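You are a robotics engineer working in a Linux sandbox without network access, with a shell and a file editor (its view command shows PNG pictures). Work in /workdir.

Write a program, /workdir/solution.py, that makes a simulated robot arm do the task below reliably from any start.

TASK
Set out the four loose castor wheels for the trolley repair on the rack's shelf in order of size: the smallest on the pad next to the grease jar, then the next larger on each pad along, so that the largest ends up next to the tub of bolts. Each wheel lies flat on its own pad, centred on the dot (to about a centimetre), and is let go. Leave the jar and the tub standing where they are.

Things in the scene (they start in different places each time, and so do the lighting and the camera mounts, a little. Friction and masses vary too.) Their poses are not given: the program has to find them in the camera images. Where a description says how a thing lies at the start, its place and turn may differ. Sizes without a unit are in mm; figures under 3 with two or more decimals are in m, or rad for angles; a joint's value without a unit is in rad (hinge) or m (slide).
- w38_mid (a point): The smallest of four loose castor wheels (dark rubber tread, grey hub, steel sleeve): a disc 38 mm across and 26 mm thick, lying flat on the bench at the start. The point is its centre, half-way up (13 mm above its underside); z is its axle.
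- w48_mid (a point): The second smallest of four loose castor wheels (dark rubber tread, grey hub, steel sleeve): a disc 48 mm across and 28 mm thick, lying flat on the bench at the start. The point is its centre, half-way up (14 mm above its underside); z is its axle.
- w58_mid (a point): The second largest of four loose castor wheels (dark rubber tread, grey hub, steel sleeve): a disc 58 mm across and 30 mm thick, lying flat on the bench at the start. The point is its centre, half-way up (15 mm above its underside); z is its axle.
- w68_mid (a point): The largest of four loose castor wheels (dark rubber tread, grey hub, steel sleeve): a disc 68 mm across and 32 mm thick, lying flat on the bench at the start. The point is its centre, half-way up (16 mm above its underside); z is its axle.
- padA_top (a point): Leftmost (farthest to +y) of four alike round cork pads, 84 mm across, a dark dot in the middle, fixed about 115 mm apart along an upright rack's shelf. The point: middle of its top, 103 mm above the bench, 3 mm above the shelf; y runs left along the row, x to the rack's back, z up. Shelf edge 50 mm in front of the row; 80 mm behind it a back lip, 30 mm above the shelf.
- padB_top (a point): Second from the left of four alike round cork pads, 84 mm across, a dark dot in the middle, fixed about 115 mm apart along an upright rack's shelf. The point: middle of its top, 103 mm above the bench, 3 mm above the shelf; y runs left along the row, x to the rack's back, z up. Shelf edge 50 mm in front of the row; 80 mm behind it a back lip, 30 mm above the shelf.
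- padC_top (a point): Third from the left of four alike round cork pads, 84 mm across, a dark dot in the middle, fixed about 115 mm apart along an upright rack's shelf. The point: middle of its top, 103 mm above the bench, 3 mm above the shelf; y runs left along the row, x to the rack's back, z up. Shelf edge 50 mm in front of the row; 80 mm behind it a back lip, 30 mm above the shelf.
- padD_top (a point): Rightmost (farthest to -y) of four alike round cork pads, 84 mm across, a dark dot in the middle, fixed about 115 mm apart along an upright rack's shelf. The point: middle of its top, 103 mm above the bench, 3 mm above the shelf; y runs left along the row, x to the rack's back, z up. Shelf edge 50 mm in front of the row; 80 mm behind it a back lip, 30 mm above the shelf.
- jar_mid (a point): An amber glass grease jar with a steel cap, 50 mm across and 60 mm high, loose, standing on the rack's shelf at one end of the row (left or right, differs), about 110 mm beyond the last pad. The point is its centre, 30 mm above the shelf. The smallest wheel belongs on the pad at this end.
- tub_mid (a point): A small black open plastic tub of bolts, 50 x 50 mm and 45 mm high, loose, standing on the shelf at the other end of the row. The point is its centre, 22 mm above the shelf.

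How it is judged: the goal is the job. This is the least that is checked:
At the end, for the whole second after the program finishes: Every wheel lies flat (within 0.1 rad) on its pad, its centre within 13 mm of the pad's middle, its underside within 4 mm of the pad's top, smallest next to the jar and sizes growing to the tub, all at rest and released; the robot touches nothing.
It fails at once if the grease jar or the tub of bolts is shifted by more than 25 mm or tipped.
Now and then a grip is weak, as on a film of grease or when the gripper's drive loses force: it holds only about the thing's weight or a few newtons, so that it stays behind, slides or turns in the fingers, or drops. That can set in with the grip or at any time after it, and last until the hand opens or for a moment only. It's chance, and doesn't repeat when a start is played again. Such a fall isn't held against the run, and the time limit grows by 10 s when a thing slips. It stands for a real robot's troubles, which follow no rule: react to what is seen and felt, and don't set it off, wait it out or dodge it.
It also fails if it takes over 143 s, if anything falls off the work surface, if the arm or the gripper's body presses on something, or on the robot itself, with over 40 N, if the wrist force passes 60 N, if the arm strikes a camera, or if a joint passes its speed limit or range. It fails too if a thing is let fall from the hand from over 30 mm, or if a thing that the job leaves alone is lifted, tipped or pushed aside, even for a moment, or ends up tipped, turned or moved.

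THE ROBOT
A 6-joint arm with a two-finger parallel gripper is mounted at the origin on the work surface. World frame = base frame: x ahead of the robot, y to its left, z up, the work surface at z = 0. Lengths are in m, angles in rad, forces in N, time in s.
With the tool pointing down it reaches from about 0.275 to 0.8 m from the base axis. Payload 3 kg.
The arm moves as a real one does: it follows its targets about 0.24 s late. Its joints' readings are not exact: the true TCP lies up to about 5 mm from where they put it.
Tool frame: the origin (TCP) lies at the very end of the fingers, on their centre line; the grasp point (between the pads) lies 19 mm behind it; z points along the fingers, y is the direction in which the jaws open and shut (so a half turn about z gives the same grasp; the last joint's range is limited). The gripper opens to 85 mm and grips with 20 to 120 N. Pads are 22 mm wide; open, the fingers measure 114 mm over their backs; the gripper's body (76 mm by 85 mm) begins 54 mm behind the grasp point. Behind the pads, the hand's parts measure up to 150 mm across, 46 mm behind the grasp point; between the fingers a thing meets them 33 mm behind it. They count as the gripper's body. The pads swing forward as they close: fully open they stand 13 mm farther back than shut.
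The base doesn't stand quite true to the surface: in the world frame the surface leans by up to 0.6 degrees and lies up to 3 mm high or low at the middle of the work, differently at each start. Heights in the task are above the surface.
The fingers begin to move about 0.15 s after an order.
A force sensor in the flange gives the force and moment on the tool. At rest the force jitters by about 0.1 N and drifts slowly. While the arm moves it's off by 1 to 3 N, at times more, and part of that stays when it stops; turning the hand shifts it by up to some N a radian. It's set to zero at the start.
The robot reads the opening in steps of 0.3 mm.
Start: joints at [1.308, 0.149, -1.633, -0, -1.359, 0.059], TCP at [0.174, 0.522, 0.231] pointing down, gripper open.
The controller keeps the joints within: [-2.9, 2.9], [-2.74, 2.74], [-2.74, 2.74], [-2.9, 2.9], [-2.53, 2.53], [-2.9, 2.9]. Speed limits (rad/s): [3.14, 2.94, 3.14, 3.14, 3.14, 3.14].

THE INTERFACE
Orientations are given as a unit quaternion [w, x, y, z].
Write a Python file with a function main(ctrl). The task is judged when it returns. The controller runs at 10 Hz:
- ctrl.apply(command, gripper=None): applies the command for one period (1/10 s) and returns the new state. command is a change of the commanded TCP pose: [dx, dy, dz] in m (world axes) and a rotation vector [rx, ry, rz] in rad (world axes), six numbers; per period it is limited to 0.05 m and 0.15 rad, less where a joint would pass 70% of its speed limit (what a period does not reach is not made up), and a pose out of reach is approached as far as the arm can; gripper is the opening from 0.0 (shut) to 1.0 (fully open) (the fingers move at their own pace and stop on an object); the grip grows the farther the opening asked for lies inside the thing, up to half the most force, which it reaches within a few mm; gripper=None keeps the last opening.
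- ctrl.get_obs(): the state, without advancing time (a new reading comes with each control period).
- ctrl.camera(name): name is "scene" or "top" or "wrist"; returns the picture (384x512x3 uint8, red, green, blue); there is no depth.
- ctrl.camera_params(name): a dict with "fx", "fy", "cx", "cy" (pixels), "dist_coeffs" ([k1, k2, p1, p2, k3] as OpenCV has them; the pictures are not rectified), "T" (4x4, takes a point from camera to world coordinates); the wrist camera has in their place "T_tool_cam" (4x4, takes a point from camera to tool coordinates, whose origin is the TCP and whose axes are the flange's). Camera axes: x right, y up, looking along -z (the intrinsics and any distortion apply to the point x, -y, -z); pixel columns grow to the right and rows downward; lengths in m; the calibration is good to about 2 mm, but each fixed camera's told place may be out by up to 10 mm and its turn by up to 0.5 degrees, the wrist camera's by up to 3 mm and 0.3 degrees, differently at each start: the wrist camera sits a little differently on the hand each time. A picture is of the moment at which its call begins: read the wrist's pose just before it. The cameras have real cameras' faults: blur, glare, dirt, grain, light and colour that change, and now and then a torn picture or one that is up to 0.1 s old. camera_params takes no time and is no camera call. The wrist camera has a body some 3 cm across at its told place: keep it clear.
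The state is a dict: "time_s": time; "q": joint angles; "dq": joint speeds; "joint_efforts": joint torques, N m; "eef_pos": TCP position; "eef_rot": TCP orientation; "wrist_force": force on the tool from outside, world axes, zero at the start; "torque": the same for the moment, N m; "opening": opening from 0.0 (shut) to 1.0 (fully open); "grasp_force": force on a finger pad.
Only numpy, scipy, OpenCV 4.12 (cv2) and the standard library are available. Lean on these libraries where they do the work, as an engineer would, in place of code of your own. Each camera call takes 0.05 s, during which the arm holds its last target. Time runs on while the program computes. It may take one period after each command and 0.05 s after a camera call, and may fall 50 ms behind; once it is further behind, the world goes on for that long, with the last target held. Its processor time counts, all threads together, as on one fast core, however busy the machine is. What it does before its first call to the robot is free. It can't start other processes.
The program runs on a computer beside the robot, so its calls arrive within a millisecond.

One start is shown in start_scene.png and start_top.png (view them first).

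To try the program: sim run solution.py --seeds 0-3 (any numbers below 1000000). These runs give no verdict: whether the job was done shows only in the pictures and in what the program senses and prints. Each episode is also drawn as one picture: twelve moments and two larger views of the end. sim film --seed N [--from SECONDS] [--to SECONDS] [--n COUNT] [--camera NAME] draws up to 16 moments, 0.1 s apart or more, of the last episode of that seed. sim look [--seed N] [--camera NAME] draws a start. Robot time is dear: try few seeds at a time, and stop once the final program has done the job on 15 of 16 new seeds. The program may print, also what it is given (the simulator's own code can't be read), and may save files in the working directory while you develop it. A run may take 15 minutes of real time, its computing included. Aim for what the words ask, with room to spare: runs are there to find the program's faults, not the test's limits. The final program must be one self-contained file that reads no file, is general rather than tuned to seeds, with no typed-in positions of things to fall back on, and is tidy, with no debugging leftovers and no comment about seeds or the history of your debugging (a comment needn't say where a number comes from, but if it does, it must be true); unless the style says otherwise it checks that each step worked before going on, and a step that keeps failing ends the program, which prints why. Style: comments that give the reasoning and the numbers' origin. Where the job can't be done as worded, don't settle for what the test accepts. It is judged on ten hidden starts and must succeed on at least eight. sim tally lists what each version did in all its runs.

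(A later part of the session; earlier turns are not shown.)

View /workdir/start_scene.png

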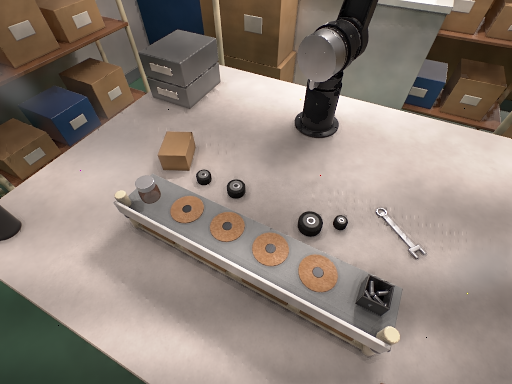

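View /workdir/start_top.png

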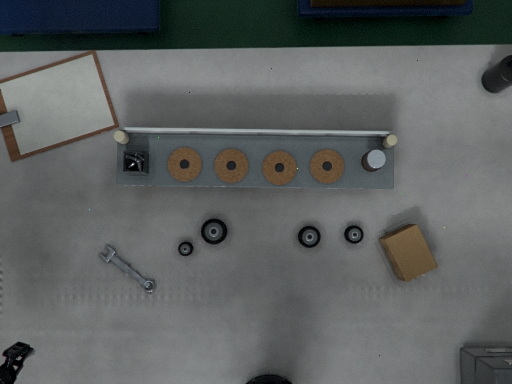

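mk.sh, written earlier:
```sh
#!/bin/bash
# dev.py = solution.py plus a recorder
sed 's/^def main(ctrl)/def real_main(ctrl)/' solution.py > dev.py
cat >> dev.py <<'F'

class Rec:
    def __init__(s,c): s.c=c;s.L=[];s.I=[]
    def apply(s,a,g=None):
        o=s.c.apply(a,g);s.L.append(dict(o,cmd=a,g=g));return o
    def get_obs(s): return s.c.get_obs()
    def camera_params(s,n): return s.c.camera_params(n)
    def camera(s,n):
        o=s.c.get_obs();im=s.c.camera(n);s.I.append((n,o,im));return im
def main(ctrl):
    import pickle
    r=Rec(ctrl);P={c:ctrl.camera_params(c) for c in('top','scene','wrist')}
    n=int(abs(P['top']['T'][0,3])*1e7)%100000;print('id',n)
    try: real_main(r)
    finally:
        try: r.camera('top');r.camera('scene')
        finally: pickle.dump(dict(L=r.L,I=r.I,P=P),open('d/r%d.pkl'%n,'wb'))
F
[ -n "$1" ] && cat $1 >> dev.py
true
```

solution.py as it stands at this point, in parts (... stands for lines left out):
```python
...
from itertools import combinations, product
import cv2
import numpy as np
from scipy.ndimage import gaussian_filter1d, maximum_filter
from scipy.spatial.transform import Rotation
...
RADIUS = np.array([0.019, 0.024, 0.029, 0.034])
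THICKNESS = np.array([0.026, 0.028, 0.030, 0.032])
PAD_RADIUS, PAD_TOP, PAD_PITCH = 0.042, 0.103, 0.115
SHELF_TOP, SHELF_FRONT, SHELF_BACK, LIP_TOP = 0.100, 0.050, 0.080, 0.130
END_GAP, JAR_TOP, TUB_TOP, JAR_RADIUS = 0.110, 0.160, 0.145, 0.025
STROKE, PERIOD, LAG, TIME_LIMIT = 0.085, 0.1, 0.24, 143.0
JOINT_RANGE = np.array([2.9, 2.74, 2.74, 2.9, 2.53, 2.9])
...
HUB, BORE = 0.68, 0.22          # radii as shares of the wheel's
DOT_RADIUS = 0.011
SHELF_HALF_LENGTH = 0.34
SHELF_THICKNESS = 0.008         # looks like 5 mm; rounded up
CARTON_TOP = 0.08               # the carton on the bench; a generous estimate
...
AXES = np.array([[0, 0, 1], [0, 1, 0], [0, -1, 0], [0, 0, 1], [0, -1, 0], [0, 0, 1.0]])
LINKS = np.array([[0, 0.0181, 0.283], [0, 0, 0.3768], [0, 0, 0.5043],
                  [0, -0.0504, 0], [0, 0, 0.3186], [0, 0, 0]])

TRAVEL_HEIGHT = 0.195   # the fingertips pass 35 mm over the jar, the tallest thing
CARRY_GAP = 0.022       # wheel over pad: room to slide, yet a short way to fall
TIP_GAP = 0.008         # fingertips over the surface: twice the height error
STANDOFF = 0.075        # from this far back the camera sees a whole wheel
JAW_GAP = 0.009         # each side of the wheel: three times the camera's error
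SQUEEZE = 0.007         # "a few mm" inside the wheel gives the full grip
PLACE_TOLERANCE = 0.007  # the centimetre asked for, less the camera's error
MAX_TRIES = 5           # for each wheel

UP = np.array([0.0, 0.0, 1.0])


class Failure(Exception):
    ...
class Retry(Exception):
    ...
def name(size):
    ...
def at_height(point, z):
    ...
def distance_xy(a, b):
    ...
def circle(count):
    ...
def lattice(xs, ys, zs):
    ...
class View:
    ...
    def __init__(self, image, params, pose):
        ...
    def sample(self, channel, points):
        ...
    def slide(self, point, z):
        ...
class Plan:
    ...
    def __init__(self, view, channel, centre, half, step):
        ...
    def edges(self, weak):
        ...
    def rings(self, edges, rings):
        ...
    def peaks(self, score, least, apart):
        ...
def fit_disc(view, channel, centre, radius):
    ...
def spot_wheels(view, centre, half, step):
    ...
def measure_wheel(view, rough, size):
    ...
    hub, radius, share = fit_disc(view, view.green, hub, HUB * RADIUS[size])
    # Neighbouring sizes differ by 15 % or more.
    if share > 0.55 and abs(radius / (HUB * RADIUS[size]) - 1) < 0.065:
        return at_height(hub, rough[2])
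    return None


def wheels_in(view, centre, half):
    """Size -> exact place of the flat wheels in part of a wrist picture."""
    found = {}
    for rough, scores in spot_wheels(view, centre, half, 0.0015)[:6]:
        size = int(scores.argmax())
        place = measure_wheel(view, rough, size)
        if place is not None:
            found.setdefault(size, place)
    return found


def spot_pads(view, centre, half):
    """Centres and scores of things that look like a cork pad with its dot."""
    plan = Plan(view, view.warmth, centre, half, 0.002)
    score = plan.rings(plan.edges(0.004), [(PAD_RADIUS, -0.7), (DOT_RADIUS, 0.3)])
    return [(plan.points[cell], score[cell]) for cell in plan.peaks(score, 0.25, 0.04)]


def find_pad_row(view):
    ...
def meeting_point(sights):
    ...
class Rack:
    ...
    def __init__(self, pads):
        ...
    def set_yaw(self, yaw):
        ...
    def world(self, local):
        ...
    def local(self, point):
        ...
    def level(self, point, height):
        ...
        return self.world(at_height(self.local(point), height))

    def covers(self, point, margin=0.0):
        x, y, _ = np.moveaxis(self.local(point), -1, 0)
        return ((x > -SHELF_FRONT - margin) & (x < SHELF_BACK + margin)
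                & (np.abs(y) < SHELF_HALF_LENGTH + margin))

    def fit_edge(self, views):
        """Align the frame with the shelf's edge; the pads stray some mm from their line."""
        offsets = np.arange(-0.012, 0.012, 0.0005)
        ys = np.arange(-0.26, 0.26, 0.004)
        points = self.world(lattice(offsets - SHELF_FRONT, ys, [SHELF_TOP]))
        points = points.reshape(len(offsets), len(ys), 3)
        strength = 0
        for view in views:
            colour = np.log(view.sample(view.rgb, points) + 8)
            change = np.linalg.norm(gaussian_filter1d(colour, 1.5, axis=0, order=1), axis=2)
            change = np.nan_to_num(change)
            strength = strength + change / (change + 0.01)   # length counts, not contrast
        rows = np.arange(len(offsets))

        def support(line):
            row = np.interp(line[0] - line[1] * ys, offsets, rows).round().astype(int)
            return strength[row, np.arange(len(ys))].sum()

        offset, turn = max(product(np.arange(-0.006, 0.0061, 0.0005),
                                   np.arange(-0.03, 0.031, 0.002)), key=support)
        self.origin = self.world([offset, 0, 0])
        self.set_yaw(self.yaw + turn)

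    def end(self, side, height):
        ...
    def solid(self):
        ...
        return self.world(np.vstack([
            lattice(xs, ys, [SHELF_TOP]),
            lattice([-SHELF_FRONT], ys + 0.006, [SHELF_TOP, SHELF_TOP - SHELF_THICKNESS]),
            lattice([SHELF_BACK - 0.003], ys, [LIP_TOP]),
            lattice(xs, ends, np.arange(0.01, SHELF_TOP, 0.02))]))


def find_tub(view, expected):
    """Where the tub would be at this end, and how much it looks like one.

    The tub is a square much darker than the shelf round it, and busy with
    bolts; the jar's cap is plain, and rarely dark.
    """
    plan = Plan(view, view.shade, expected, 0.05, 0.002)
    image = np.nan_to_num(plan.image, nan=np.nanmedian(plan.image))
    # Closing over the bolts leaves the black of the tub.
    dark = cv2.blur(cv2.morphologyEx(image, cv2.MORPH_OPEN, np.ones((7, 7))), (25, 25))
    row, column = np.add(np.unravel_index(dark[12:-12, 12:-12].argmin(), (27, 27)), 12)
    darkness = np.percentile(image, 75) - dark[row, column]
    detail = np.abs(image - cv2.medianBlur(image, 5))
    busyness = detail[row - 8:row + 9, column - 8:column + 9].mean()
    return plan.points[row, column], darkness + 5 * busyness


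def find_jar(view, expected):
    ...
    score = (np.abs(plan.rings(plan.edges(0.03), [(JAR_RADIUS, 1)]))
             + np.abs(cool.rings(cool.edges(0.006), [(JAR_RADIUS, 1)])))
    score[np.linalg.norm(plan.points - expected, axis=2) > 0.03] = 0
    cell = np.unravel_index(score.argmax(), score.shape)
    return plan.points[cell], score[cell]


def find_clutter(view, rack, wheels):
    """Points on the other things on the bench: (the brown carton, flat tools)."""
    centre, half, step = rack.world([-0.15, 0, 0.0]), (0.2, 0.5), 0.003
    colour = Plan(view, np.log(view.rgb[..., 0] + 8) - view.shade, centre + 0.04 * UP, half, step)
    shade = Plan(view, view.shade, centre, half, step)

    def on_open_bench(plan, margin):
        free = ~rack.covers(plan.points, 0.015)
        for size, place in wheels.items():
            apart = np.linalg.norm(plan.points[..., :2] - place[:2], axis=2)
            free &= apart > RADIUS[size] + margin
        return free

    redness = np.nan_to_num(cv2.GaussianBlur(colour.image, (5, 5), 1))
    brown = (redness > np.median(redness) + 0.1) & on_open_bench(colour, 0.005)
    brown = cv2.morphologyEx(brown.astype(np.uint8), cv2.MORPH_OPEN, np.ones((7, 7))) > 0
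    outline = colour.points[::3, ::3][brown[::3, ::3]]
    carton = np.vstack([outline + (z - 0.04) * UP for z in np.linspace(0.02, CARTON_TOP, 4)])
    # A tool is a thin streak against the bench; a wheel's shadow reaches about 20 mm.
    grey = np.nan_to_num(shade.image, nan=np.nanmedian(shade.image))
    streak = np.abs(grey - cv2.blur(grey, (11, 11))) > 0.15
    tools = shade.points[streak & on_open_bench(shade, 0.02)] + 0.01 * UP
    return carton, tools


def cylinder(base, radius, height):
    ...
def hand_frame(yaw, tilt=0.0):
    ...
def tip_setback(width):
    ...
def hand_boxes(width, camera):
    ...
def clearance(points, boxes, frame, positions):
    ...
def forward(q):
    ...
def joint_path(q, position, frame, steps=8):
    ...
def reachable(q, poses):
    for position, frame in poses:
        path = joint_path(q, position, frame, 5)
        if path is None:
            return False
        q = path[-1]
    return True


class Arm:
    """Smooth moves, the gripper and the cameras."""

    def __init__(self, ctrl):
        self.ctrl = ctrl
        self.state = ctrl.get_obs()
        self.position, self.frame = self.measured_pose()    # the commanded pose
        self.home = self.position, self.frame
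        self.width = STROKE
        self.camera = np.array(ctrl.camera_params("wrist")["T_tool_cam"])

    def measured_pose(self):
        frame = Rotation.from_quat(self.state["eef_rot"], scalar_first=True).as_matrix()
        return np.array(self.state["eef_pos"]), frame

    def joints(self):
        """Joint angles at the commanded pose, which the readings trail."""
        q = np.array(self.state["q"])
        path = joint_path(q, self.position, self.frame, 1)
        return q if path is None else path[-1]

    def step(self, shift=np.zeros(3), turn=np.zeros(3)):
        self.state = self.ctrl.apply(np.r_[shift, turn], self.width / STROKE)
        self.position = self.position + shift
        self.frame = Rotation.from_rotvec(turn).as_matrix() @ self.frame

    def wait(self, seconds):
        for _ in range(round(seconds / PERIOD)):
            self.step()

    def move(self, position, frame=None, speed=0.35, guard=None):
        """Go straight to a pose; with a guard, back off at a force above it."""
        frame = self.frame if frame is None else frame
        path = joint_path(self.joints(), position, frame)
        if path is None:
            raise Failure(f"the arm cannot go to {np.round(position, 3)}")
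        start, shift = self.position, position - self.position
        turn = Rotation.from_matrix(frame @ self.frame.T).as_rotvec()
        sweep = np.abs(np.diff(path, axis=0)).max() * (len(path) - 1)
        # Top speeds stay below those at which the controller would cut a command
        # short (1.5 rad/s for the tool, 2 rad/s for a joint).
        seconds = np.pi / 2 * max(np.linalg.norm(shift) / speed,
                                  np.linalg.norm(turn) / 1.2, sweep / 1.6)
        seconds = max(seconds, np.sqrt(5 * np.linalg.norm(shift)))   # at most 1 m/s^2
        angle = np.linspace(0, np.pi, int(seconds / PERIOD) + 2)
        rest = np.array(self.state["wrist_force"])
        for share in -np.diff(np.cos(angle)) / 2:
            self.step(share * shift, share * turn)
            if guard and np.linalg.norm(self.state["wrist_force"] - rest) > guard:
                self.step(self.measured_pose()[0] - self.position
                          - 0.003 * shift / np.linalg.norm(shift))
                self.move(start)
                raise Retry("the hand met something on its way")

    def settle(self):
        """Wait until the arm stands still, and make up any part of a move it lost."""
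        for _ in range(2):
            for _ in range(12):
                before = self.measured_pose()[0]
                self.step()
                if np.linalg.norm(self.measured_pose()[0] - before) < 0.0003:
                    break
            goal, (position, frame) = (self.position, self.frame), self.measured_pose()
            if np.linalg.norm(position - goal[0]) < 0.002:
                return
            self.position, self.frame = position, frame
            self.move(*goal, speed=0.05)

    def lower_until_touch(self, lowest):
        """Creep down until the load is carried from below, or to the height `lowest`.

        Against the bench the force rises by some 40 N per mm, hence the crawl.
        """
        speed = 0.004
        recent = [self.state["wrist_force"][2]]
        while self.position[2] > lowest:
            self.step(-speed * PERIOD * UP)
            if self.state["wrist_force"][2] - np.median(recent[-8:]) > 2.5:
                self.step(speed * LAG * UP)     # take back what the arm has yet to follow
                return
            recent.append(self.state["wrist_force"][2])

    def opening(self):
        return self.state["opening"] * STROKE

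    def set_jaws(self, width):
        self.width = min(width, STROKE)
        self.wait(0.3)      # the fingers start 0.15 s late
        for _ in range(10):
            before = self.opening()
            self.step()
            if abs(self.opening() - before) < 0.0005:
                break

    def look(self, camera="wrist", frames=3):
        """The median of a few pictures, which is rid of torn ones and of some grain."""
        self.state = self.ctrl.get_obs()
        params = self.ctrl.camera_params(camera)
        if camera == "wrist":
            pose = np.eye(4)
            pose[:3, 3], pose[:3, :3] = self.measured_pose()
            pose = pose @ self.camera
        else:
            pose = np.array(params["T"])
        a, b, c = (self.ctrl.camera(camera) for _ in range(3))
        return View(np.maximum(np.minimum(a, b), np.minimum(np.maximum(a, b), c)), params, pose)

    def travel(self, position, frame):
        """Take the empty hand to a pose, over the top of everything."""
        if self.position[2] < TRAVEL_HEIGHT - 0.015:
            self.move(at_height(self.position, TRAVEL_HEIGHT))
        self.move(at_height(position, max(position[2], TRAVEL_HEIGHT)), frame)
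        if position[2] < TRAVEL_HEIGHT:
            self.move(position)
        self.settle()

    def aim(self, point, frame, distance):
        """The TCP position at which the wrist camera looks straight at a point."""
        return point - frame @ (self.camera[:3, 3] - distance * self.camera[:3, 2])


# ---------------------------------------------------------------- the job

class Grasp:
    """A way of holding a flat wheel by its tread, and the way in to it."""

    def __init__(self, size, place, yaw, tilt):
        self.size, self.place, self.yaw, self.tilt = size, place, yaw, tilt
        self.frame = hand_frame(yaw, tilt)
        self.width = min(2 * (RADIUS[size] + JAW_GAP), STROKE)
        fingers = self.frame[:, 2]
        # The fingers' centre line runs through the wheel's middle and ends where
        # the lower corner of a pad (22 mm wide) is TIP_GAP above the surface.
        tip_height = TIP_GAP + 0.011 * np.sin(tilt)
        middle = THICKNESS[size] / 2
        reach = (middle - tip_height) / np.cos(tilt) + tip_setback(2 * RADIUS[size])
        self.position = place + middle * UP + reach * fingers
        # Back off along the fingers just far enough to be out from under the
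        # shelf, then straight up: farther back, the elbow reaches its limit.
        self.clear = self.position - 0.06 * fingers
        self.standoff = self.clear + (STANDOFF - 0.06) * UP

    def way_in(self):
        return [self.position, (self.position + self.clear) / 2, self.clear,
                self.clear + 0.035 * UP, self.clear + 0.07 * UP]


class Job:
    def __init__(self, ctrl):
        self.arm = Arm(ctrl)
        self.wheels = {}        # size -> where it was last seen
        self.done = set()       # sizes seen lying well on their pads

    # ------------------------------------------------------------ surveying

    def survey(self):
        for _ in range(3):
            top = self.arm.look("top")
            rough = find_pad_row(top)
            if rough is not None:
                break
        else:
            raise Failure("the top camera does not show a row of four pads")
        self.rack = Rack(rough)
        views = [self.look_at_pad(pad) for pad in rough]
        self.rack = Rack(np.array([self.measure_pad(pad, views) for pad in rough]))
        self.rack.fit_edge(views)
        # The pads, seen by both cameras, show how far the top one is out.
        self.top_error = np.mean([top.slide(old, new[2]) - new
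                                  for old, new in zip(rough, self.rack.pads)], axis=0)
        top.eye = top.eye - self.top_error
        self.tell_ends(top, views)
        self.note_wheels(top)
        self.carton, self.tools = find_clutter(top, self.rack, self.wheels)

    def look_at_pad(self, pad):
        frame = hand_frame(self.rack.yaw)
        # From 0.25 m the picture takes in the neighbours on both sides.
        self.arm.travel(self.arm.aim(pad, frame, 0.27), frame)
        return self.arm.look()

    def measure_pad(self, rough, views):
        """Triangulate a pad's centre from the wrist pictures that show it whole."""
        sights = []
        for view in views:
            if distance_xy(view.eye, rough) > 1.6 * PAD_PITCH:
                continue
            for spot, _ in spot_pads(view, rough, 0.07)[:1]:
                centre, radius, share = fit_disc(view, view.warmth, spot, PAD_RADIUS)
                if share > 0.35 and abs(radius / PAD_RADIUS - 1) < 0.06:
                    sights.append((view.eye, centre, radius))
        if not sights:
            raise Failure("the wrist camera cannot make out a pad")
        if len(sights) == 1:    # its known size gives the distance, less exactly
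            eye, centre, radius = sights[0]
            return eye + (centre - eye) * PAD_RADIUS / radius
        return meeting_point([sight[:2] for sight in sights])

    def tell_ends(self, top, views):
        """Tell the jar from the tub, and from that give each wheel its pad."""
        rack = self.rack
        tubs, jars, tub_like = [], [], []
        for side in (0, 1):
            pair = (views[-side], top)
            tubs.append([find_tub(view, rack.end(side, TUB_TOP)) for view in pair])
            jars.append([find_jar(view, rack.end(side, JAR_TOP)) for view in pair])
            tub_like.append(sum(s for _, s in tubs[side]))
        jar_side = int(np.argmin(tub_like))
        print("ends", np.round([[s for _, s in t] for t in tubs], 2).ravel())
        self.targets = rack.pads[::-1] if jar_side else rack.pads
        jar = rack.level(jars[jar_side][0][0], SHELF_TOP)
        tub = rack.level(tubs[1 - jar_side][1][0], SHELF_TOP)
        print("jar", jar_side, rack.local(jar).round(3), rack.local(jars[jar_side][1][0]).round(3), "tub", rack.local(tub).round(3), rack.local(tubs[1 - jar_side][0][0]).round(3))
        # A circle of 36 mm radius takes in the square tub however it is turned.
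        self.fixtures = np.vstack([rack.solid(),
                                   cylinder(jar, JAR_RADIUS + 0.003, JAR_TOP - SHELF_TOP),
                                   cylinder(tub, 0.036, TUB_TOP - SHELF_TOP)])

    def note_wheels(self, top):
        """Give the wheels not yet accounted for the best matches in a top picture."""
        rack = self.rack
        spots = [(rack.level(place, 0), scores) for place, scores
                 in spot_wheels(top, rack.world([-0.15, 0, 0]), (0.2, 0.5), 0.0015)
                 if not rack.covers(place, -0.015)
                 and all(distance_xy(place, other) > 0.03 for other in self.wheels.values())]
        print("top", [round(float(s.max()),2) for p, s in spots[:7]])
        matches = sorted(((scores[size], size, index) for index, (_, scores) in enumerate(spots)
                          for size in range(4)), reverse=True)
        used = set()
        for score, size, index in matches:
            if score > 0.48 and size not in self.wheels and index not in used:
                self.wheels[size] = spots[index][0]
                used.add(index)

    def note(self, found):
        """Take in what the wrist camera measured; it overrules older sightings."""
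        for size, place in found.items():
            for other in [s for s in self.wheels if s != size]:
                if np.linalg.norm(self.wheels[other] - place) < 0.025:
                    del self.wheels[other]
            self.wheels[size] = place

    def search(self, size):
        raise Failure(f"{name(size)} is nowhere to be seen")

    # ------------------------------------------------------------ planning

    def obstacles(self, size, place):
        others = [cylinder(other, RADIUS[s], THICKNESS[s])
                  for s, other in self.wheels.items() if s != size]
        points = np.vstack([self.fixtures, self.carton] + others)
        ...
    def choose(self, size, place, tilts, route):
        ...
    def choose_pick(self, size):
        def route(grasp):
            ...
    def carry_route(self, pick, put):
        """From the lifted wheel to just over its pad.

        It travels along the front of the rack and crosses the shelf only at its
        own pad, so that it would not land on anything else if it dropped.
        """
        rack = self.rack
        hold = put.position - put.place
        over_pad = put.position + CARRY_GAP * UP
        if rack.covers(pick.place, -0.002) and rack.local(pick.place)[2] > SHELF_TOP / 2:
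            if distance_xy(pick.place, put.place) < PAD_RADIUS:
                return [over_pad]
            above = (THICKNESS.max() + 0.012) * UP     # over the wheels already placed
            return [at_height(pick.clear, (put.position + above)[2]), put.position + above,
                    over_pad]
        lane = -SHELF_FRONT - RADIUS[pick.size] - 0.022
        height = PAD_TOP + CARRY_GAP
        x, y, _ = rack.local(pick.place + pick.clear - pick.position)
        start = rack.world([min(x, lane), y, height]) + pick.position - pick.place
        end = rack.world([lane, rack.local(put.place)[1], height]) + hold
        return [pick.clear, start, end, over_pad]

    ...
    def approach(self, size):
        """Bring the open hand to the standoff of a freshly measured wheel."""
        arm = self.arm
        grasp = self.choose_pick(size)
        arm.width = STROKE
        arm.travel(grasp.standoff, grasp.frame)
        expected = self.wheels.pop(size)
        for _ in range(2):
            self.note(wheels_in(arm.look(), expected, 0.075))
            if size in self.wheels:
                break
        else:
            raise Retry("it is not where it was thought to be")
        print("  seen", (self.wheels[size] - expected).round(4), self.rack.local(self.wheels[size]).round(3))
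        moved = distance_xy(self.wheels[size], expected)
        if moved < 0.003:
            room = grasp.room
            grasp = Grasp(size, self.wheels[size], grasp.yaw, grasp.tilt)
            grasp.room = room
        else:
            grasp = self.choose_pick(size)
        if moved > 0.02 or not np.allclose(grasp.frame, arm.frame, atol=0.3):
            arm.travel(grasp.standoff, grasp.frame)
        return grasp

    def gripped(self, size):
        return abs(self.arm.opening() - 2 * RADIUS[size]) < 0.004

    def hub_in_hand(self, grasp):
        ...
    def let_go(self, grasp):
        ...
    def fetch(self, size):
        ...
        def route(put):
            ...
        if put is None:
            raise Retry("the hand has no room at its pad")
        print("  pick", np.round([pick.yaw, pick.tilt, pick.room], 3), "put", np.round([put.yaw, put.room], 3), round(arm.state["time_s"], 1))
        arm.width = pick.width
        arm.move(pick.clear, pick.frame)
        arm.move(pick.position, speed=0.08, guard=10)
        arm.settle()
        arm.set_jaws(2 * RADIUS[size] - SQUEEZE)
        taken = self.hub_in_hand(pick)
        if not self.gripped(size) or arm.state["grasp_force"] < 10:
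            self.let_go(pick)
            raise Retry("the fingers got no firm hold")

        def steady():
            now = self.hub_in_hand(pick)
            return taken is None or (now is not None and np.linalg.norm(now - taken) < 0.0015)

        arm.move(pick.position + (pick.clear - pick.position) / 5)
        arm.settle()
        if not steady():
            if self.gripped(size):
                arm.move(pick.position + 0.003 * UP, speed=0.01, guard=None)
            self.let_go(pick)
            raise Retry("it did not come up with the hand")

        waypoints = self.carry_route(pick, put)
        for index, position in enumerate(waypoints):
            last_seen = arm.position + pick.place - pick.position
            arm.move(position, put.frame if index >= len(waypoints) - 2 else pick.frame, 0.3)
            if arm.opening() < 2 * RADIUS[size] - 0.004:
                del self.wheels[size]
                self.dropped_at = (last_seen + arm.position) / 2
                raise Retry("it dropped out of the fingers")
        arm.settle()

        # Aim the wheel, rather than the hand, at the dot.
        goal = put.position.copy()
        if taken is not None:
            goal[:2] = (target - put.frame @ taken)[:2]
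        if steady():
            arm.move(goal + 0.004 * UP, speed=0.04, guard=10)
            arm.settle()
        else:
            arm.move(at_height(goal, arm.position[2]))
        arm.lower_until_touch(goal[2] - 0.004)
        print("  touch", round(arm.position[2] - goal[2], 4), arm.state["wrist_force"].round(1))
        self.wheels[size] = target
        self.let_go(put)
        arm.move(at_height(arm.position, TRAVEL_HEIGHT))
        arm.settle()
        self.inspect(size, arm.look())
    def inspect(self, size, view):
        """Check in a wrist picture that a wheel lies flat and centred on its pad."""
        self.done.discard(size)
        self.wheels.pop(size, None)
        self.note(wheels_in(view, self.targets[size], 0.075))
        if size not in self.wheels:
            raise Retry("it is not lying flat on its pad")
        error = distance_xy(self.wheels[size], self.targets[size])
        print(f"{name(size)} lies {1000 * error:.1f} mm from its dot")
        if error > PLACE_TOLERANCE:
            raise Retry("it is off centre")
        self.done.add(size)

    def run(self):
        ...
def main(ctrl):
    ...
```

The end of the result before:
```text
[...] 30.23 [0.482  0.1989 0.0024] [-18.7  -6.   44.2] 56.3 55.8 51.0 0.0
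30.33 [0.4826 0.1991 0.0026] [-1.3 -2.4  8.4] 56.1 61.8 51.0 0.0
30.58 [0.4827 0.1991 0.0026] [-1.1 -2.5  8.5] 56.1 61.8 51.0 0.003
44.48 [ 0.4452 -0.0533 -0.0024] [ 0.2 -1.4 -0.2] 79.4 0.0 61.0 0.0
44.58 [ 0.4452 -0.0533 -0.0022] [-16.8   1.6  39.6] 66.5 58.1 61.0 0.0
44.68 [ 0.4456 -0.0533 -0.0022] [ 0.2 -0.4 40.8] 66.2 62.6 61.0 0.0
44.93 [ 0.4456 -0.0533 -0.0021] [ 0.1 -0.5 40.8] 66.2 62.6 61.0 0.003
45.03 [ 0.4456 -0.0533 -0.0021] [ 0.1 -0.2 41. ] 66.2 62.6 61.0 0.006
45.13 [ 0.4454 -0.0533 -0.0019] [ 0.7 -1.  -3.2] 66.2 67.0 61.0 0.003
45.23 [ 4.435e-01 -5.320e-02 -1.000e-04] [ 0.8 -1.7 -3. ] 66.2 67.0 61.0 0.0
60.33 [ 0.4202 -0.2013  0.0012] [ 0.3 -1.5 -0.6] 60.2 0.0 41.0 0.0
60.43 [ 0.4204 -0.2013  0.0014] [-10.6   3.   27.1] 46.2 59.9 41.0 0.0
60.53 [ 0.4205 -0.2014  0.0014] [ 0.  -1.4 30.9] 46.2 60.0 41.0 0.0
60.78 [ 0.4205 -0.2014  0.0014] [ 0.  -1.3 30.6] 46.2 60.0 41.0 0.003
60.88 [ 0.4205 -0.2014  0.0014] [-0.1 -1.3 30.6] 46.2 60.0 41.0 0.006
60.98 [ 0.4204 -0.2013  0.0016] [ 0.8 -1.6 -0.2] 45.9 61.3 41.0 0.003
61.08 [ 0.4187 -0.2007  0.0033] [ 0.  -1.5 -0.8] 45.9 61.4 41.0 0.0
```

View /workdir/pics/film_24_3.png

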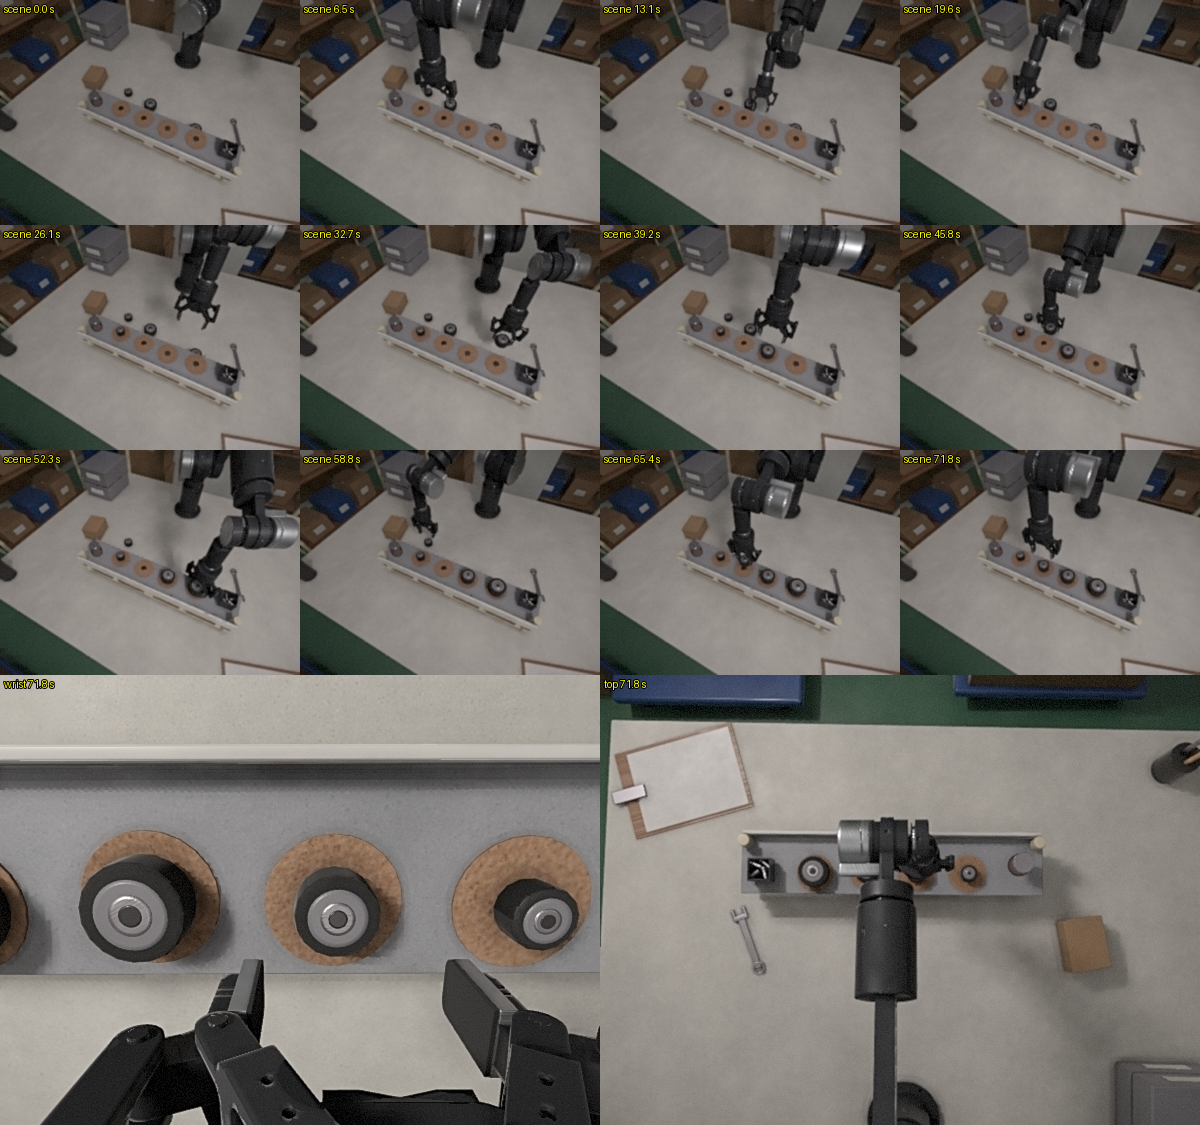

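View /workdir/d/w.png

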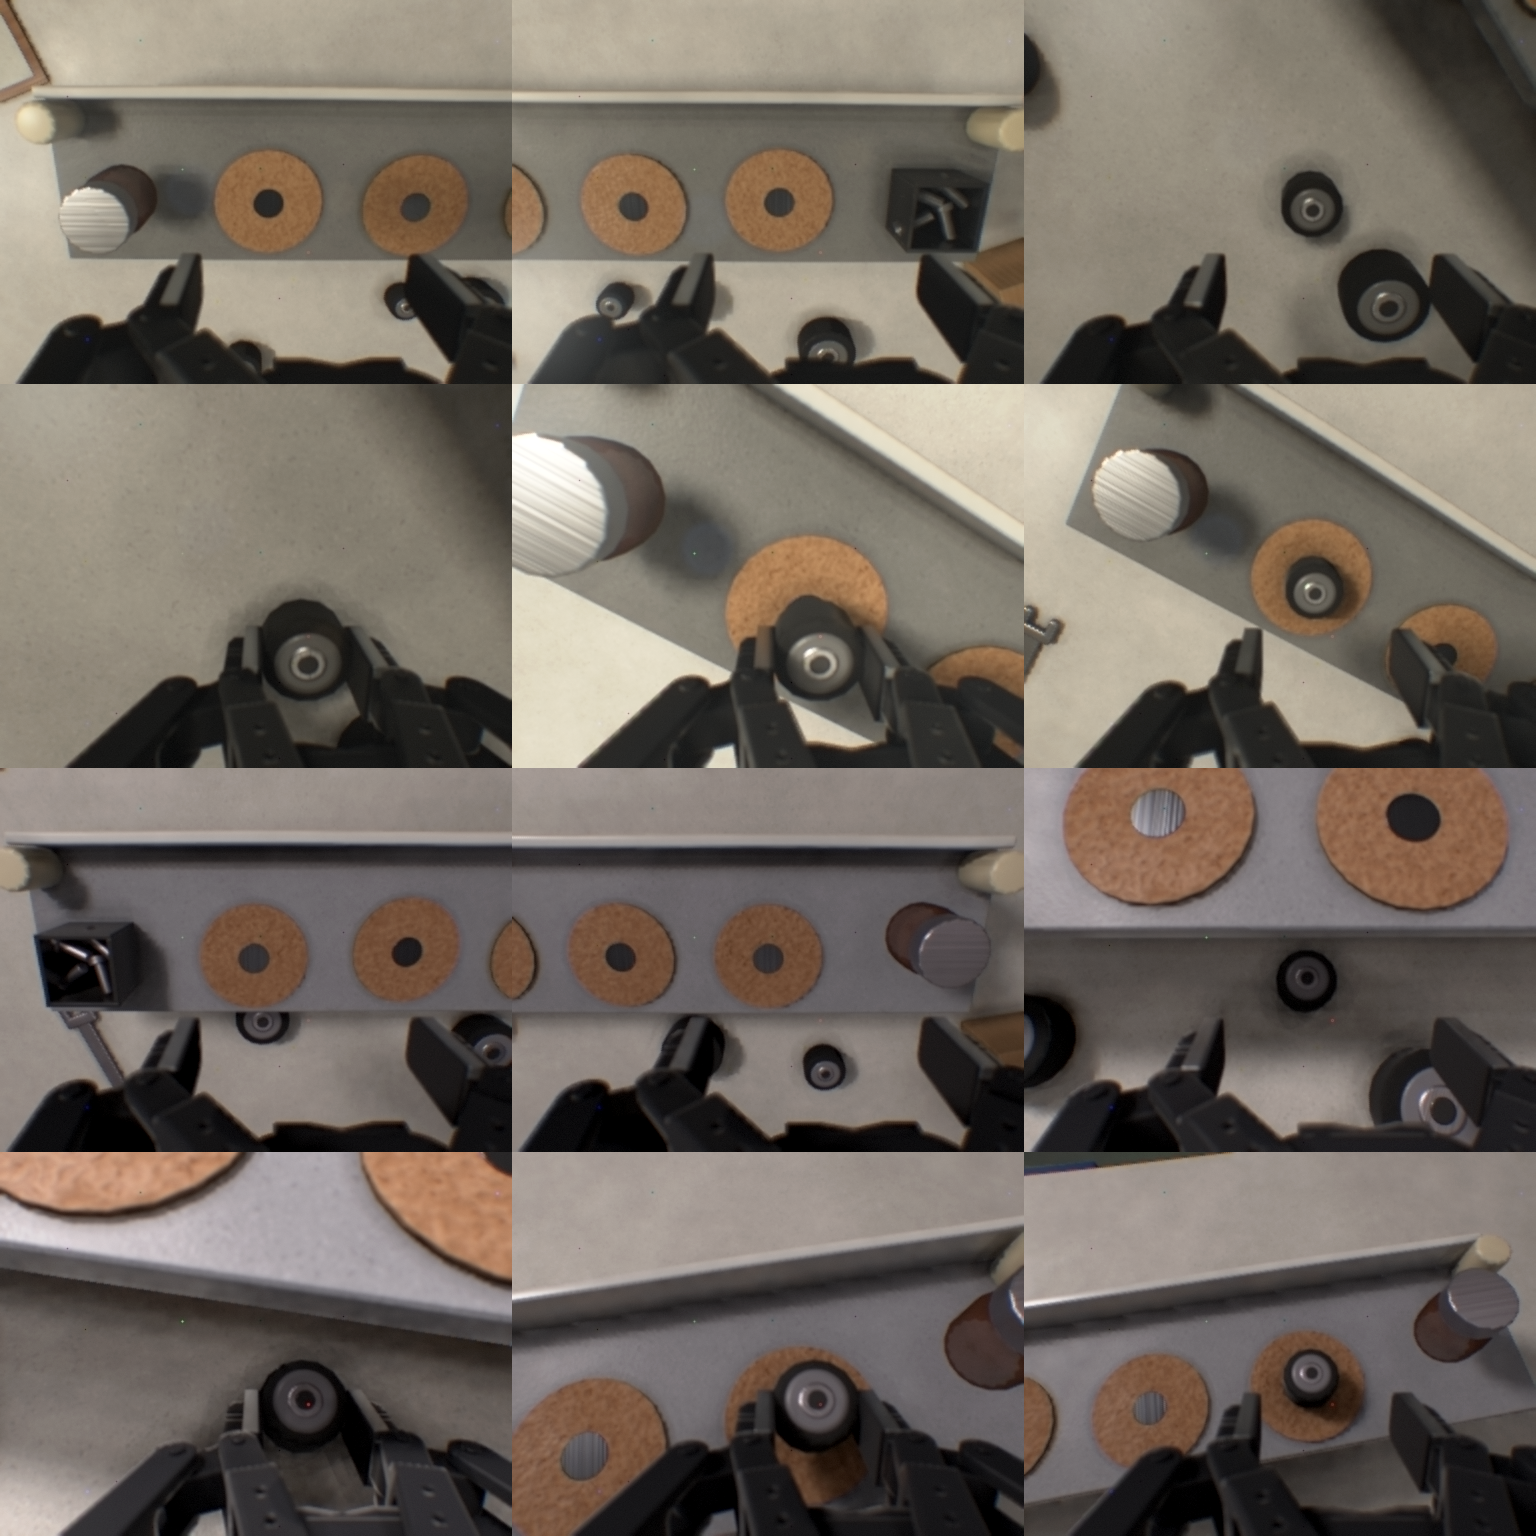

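```bash
cd /workdir; cat > ed.py <<'E'
s=open('solution.py').read()
def rep(a,b):
    global s
    assert s.count(a)==1,(s.count(a),a); s=s.replace(a,b)
def between(a,b,new):
    global s
    i=s.index(a);j=s.index(b,i);s=s[:i]+new+s[j:]
def save(): open('solution.py','w').write(s)
E
python3 - <<'E'
exec(open('ed.py').read())
between("def wheels_in(","def spot_pads",'''def wheels_in(view, rack, centre, half):
    """Size -> exact place of the flat wheels in part of a wrist picture.

    `centre` is on the bench or on the shelf.  A wheel on the other level would
    pass for one of another size, so the line of sight must agree with the level.
    """
    found = {}
    for rough, scores in spot_wheels(view, centre, half, 0.0015)[:6]:
        size = int(scores.argmax())
        if rack.could_see(view, rough):
            place = measure_wheel(view, rack.level(rough, rack.local(centre)[2]), size)
            if place is not None:
                found.setdefault(size, place)
    return found


''')
rep('''    def fit_edge(self''','''    def holds(self, place):
        return self.local(place)[2] > SHELF_TOP / 2

    def could_see(self, view, place):
        """Whether a wheel could rest at this place and show its hub in this view."""
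        if self.holds(place):
            return self.covers(place)
        shelf = self.level(place, SHELF_TOP)[2]
        return not self.covers(view.slide(place + THICKNESS.mean() * UP, shelf), -0.012)

    def fit_edge(self''')
between("def find_tub(","def find_clutter",'''def find_tub(view, expected, pad):
    """Where the tub would be at this end, and how much the thing there looks like it.

    The tub is far darker than the cork pad beside it, and busy with bolts; the
    jar's cap is plain and, being bare steel, anything from grey to white.
    """
    plan = Plan(view, view.shade, expected, 0.044, 0.002)
    cork = np.nanmedian(view.sample(view.shade, pad + 0.027 * circle(24)[None]))
    image = np.nan_to_num(plan.image, nan=cork)
    # Opening wipes out the bright bolts; the blur is the tub's size, 25 cells.
    dark = cv2.blur(cv2.morphologyEx(image, cv2.MORPH_OPEN, np.ones((7, 7))), (25, 25))
    inner = dark[12:-12, 12:-12]
    row, column = np.add(np.unravel_index(inner.argmin(), inner.shape), 12)
    detail = np.abs(image - cv2.medianBlur(image, 5))
    busyness = detail[row - 8:row + 9, column - 8:column + 9].mean()
    return plan.points[row, column], cork - dark[row, column] + 5 * busyness


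def find_jar(view, expected):
    """The middle of the jar's cap: the best circle, light or dark, near `expected`."""
    score = 0
    for channel, weak in ((view.shade, 0.03), (view.warmth, 0.006)):
        plan = Plan(view, channel, expected, 0.06, 0.0015)
        score = score + np.abs(plan.rings(plan.edges(weak), [(JAR_RADIUS, 1)]))
    score[np.linalg.norm(plan.points - expected, axis=2) > 0.025] = 0
    return plan.points[np.unravel_index(score.argmax(), score.shape)]


''')
rep('''        self.rack = Rack(rough)
''','''        scene = self.arm.look("scene")
        self.rack = Rack(rough)
''')
rep("self.tell_ends(top, views)","self.tell_ends(top, scene, views)")
between("    def tell_ends","        # A circle of 36",'''    def tell_ends(self, top, scene, views):
        """Tell the jar from the tub, and from that give each wheel its pad."""
        rack = self.rack
        # Glare can fool one camera, so all three have a say.
        ends = [[find_tub(view, rack.end(side, TUB_TOP), rack.pads[-side])
                 for view in (top, scene, views[-side])] for side in (0, 1)]
        left, right = (np.mean([score for _, score in end]) for end in ends)
        print("ends", np.round([[s for _, s in t] for t in ends], 2).ravel())
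        if abs(left - right) < 0.15:
            raise Failure("the jar cannot be told from the tub")
        jar_side = int(right < left)
        self.targets = rack.pads[::-1] if jar_side else rack.pads
        jar = rack.level(find_jar(top, rack.end(jar_side, JAR_TOP)), SHELF_TOP)
        tub = rack.level(ends[1 - jar_side][0][0], SHELF_TOP)
''')
between("    def note_wheels","        print(\"top\"",'''    def note_wheels(self, top):
        """Give the wheels not yet accounted for the best matches in a top picture."""
        rack = self.rack
        spots = [(rack.level(place, height), scores)
                 for x, height, half in ((-0.12, 0, (0.25, 0.55)), (0.015, PAD_TOP, (0.1, 0.38)))
                 for place, scores in spot_wheels(top, rack.world([x, 0, height]), half, 0.0015)
                 if rack.could_see(top, place)
                 and all(np.linalg.norm(place - other) > 0.03 for other in self.wheels.values())]
''')
between("    def search(self","    # ------------------------------------------------------------ planning",'''    def scan(self, y):
        """Look at the shelf and the bench before and under it, at `y` along the rack."""
        rack, frame = self.rack, hand_frame(self.rack.yaw, 0.55)
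        self.arm.travel(rack.world([-0.14, y - 0.02, TRAVEL_HEIGHT]), frame)
        view = self.arm.look()
        self.note(wheels_in(view, rack, rack.world([-0.09, y, 0]), (0.15, 0.22)))
        self.note(wheels_in(view, rack, rack.world([0, y, PAD_TOP]), (0.09, 0.18)))

    def search(self, size):
        """Find a wheel that has dropped, or that the top camera could not see."""
        arm = self.arm
        arm.width = STROKE
        if size in self.lost:
            self.scan(np.clip(self.rack.local(self.lost.pop(size))[1], -0.2, 0.2))
            if size in self.wheels:
                return
            arm.travel(*arm.home)       # out of the top camera's way
            top = arm.look("top")
            top.eye = top.eye - self.top_error
            self.note_wheels(top)
        for y in (0.2, 0.0, -0.2):
            if size in self.wheels:
                return
            self.scan(y)
        if size not in self.wheels:
            raise Failure(f"{name(size)} is nowhere to be seen")

    def lose(self, size, near):
        self.wheels.pop(size, None)
        self.done.discard(size)
        self.lost[size] = near

''')
rep('''        self.done = set() ''','''        self.lost = {}          # size -> where it went missing
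        self.done = set() ''')
rep('''        expected = self.wheels.pop(size)
''','''        expected = self.wheels[size]
        self.lose(size, expected)
''')
rep("wheels_in(arm.look(), expected, 0.075)","wheels_in(arm.look(), self.rack, expected, 0.075)")
rep('''        self.done.discard(size)
        self.wheels.pop(size, None)
        self.note(wheels_in(view, self.targets[size], 0.075))''','''        self.lose(size, self.targets[size])
        self.note(wheels_in(view, self.rack, self.targets[size], 0.075))''')
rep('''                del self.wheels[size]
                self.dropped_at = (last_seen + arm.position) / 2
''','''                self.lose(size, (last_seen + arm.position) / 2)
''')
rep("if rack.covers(pick.place, -0.002) and rack.local(pick.place)[2] > SHELF_TOP / 2:","if rack.holds(pick.place):")
rep('''        arm.set_jaws(2 * RADIUS[size] - SQUEEZE)
''','''        arm.grip(2 * RADIUS[size])
''')
rep('''    def look(self, camera="wrist", frames=3):''','''    def grip(self, diameter):
        """Close on a wheel that rests on a surface.

        The pads swing forward as they squeeze and would press the wheel down
        with some 40 N, so the hand gives way upwards while the grip tightens.
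        """
        self.set_jaws(diameter + 0.001)
        for width in np.linspace(diameter, diameter - SQUEEZE, 6):
            self.width = width
            self.step(GIVE / 6 * UP)
        self.wait(0.3)

    def look(self, camera="wrist"):''')
rep('''PLACE_TOLERANCE =''','''GIVE = 0.0024           # the hand's rise while it grips; the pads swing about 1 mm
PLACE_TOLERANCE =''')
rep("arm.move(goal + 0.004 * UP, speed=0.04, guard=10)","arm.move(goal + 0.006 * UP, speed=0.04, guard=10)")
rep("goal[2] - 0.004","goal[2] - 0.005")
rep("return abs(self.arm.opening() - 2 * RADIUS[size]) < 0.004","return abs(self.arm.opening() - 2 * RADIUS[size] + 0.001) < 0.004")
rep("if arm.opening() < 2 * RADIUS[size] - 0.004:","if not self.gripped(size):")
save()
E
./mk.sh; sim run dev.py --seeds 4-7
```

```text
seed 4: ran (90.22 s, 0.22 s of it while the program computed)
  peaks (forces smoothed over 0.04 s; joint_speed as a share of its limit): {'wrist_N': 35.92, 'joint_speed': 0.38}
  printed:
    id 14857
    ends [2.9  2.16 3.15 0.22 0.6  0.39]
    top [0.91, 0.91, 0.89, 0.88, 0.33, 0.31, 0.46]
      seen [-0.0013 -0.0033  0.    ] [-0.11  -0.271 -0.   ]
      pick [0.276 0.15  0.014] put [-0.073  0.014] 10.9
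      hub [0.0004 0.0007 0.0001] 1.022 0.86 62.7 0.0665 14.3
      hub [0.0005 0.0007 0.0001] 1.021 0.88 67.0 0.0662 16.0
      hub [0.0004 0.001  0.0001] 1.019 0.96 67.0 0.0662 21.7
      touch 0.0002 [-2.1  2.9  5.5]
    the 68 mm wheel lies 0.4 mm from its dot
      seen [-0.0028 -0.0013 -0.    ] [-0.128  0.036 -0.   ]
      pick [-0.073  0.     0.014] put [0.45  0.014] 30.1
      hub [-0.0001  0.0008 -0.    ] 0.874 0.97 57.0 0.0363 33.4
      hub [-0.      0.0008 -0.    ] 0.873 0.97 59.9 0.036 35.3
      hub [-0.0006  0.0008  0.    ] 0.999 0.88 59.9 0.036 39.1
      touch -0.0006 [-0.8  3.   6.8]
    the 38 mm wheel lies 0.6 mm from its dot
      seen [-0.0029 -0.0022  0.    ] [-0.141 -0.078 -0.   ]
      pick [-0.073  0.     0.014] put [-0.073  0.014] 47.2
      hub [-0.      0.0021  0.    ] 0.969 0.83 56.8 0.0566 50.6
      hub [0.0001 0.002  0.    ] 0.966 0.88 63.7 0.0563 52.4
      hub [-0.0005  0.0009 -0.    ] 1.015 0.92 63.8 0.0563 56.2
      touch -0.0002 [-0.4  4.7  4.3]
    the 58 mm wheel lies 1.7 mm from its dot
      seen [-0.0025  0.001  -0.    ] [-0.159  0.241 -0.   ]
      pick [-0.073  0.     0.014] put [-0.073  0.014] 64.5
      hub [-0.0014  0.     -0.    ] 0.957 0.65 6.2 0.0475 67.8
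    the 48 mm wheel: the fingers got no firm hold
      seen [-0.0008 -0.0011  0.    ] [-0.16  0.24 -0.  ]
      pick [-0.073  0.     0.014] put [-0.073  0.014] 71.7
      hub [-0.0005 -0.0002 -0.    ] 0.965 0.65 57.0 0.0464 75.0
      hub [-0.0016  0.0005  0.    ] 0.964 0.76 61.4 0.0462 76.1
      hub [-0.0001  0.0019 -0.    ] 0.965 0.83 61.4 0.0462 80.3
      touch -0.0002 [-1.2  3.8  3.7]
    the 48 mm wheel lies 1.4 mm from its dot
    All four wheels are on their pads.
seed 5: ran (81.7 s, 0.2 s of it while the program computed)
  peaks (forces smoothed over 0.04 s; joint_speed as a share of its limit): {'wrist_N': 44.79, 'joint_speed': 0.3}
  printed:
    id 42210
    ends [2.82 4.09 4.03 0.51 0.81 0.76]
    top [0.89, 0.89, 0.88, 0.79, 0.36, 0.31, 0.4]
      seen [ 0.0009 -0.0014 -0.    ] [-0.107 -0.244 -0.   ]
      pick [-0.041  0.15   0.014] put [-0.041  0.014] 11.3
      hub [0.0002 0.0012 0.    ] 0.996 0.92 60.8 0.0459 14.8
      hub [0.0002 0.0011 0.    ] 0.998 0.92 61.5 0.0459 16.5
      hub [0.0004 0.0011 0.0001] 1.008 1.0 61.5 0.0459 20.8
      touch 0.0026 [-0.3 -1.   7.3]
    the 48 mm wheel lies 0.7 mm from its dot
      seen [-0.0013  0.0004 -0.    ] [-0.161 -0.076 -0.   ]
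      pick [-0.39   0.     0.014] put [0.483 0.014] 27.9
      hub [-0.0003  0.0013 -0.    ] 1.012 0.82 56.7 0.0665 31.3
      hub [-0.0001  0.0013 -0.    ] 1.01 0.83 67.0 0.0662 33.0
      hub [-0.0001  0.0012 -0.    ] 1.012 0.86 67.0 0.0662 37.4
      touch 0.0022 [-0.4 -0.8  5.1]
    the 68 mm wheel lies 0.3 mm from its dot
      seen [-0.0016  0.0009 -0.    ] [-0.194  0.06  -0.   ]
      pick [-0.39   0.     0.014] put [-0.041  0.014] 45.2
      hub [-0.0006  0.0014 -0.    ] 1.025 0.94 55.5 0.0566 48.5
      hub [-0.0004  0.0014 -0.    ] 1.021 0.93 63.8 0.0563 50.1
      hub [-0.0004  0.0014 -0.    ] 1.023 1.0 63.8 0.0563 54.0
      touch -0.0018 [ 1.1 -1.7  3.7]
    the 58 mm wheel lies 2.5 mm from its dot
      seen [-0.0022  0.0032  0.    ] [-0.24   0.211 -0.   ]
      pick [-0.041  0.     0.014] put [-0.739  0.014] 64.2
      hub [-0.0009  0.0017  0.    ] 1.027 0.67 56.5 0.0363 67.6
      hub [-0.0008  0.0015 -0.    ] 1.018 0.71 59.9 0.036 69.5
      hub [-0.001   0.0016 -0.    ] 1.017 0.94 59.9 0.036 74.4
      touch -0.0018 [ 3.  -2.2  5.8]
    the 38 mm wheel lies 1.4 mm from its dot
    All four wheels are on their pads.
seed 6: ran (80.31 s, 0.21 s of it while the program computed)
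  peaks (forces smoothed over 0.04 s; joint_speed as a share of its limit): {'wrist_N': 43.4, 'joint_speed': 0.41}
  printed:
    id 86220
    ends [0.33 0.34 0.11 3.03 2.2  2.56]
    top [0.92, 0.92, 0.9, 0.89, 0.37, 0.35, 0.48]
      seen [0.001  0.0026 0.    ] [-0.101  0.26   0.   ]
      pick [-0.026  0.3    0.014] put [-0.026  0.014] 12.2
      hub [0.     0.0016 0.    ] 1.018 1.0 24.5 0.0569 15.6
      hub [0.     0.0016 0.    ] 1.016 1.0 24.4 0.0569 16.9
      hub [ 0.      0.0016 -0.    ] 1.015 1.0 24.7 0.0569 21.4
      touch 0.0006 [ 1.3 -3.6  3.3]
    the 58 mm wheel lies 0.1 mm from its dot
      seen [-0.0036 -0.0002 -0.    ] [-0.108 -0.166  0.   ]
      pick [-0.026  0.     0.014] put [-0.026  0.014] 29.2
      hub [-0.0001  0.0017 -0.    ] 1.023 0.85 56.7 0.0462 32.5
      hub [0.     0.0016 0.    ] 1.022 0.94 61.4 0.0459 34.4
      hub [0.0002 0.0016 0.    ] 1.031 0.96 61.4 0.0459 38.3
      touch 0.0006 [ 0.  -3.5  7.5]
    the 48 mm wheel lies 1.8 mm from its dot
      seen [-0.0018  0.0009  0.    ] [-0.146 -0.025  0.   ]
      pick [-0.026  0.     0.014] put [-0.724  0.014] 47.1
      hub [-0.0004  0.0017  0.    ] 1.032 0.93 57.0 0.036 50.5
      hub [-0.0003  0.0017  0.    ] 1.031 0.92 59.9 0.0358 51.8
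      hub [-0.0002  0.0019 -0.    ] 1.037 0.89 59.9 0.0358 55.8
      touch -0.001 [-0.4 -5.1  6.1]
    the 38 mm wheel lies 1.8 mm from its dot
      seen [0.0003 0.0023 0.    ] [-0.163  0.113 -0.   ]
      pick [-0.026  0.     0.014] put [-0.375  0.014] 64.0
      hub [-0.0005  0.0017  0.    ] 1.027 0.94 56.4 0.0665 67.3
      hub [-0.0003  0.0016 -0.    ] 1.021 0.93 66.9 0.0662 69.2
      hub [-0.0009  0.0021 -0.    ] 0.997 0.68 66.9 0.0662 73.6
      touch 0.0002 [ 0.5 -3.7  3.5]
    the 68 mm wheel lies 0.5 mm from its dot
    All four wheels are on their pads.
seed 7: ran (77.69 s, 0.19 s of it while the program computed)
  peaks (forces smoothed over 0.04 s; joint_speed as a share of its limit): {'wrist_N': 42.83, 'joint_speed': 0.37}
  printed:
    id 17243
    ends [0.66 0.41 0.61 3.33 1.99 3.29]
    top [0.91, 0.9, 0.88, 0.87, 0.38, 0.35, 0.44]
      seen [0.0023 0.0044 0.    ] [-0.165  0.234  0.   ]
      pick [-0.049  0.     0.014] put [-0.049  0.014] 12.4
      hub [ 0.0002 -0.0004  0.    ] 1.003 1.0 56.3 0.0665 15.7
      hub [ 0.0003 -0.0005 -0.    ] 1.001 1.0 67.0 0.0662 16.8
      hub [ 0.0004 -0.0006  0.    ] 1.001 1.0 67.0 0.0662 21.8
      touch 0.0018 [-1.5 -1.6  2. ]
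    the 68 mm wheel lies 0.5 mm from its dot
      seen [0.0004 0.0032 0.    ] [-0.167 -0.041 -0.   ]
      pick [-0.049  0.     0.014] put [-0.049  0.014] 29.5
      hub [ 0.0003 -0.0005  0.    ] 1.012 1.0 56.0 0.0462 32.9
      hub [ 0.0005 -0.0005  0.    ] 1.009 1.0 61.4 0.0459 34.7
      hub [ 0.0005 -0.0005 -0.    ] 1.01 1.0 61.4 0.0459 38.3
      touch 0.0022 [-1.6 -2.4  3.5]
    the 48 mm wheel lies 0.9 mm from its dot
      seen [-0.0016  0.0016  0.    ] [-0.212 -0.174 -0.   ]
      pick [-0.049  0.     0.014] put [-0.049  0.014] 46.2
      hub [-0.0005 -0.0003  0.    ] 1.021 1.0 15.8 0.0571 49.5
      hub [-0.0004 -0.0003 -0.    ] 1.02 1.0 15.8 0.0571 51.3
      hub [-0.0004 -0.0003 -0.    ] 1.02 1.0 15.8 0.0571 54.8
      touch 0.0002 [-0.6 -2.8  1.9]
    the 58 mm wheel lies 0.5 mm from its dot
      seen [0.001  0.0035 0.    ] [-0.225  0.033  0.   ]
      pick [-0.049  0.     0.014] put [-0.747  0.014] 62.7
      hub [ 0.     -0.0004 -0.    ] 1.014 1.0 56.4 0.036 66.1
      hub [ 0.0002 -0.0005 -0.    ] 1.013 1.0 59.9 0.0358 67.4
      hub [ 0.     -0.0005 -0.    ] 1.012 1.0 59.9 0.0358 71.3
      touch 0.0018 [-2.6 -3.9  3.6]
    the 38 mm wheel lies 0.3 mm from its dot
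    All four wheels are on their pads.
seed 4 drawn, picture: /workdir/pics/film_28_4.png
seed 5 drawn, picture: /workdir/pics/film_28_5.png
seed 6 drawn, picture: /workdir/pics/film_28_6.png
seed 7 drawn, picture: /workdir/pics/film_28_7.png
4 run
```

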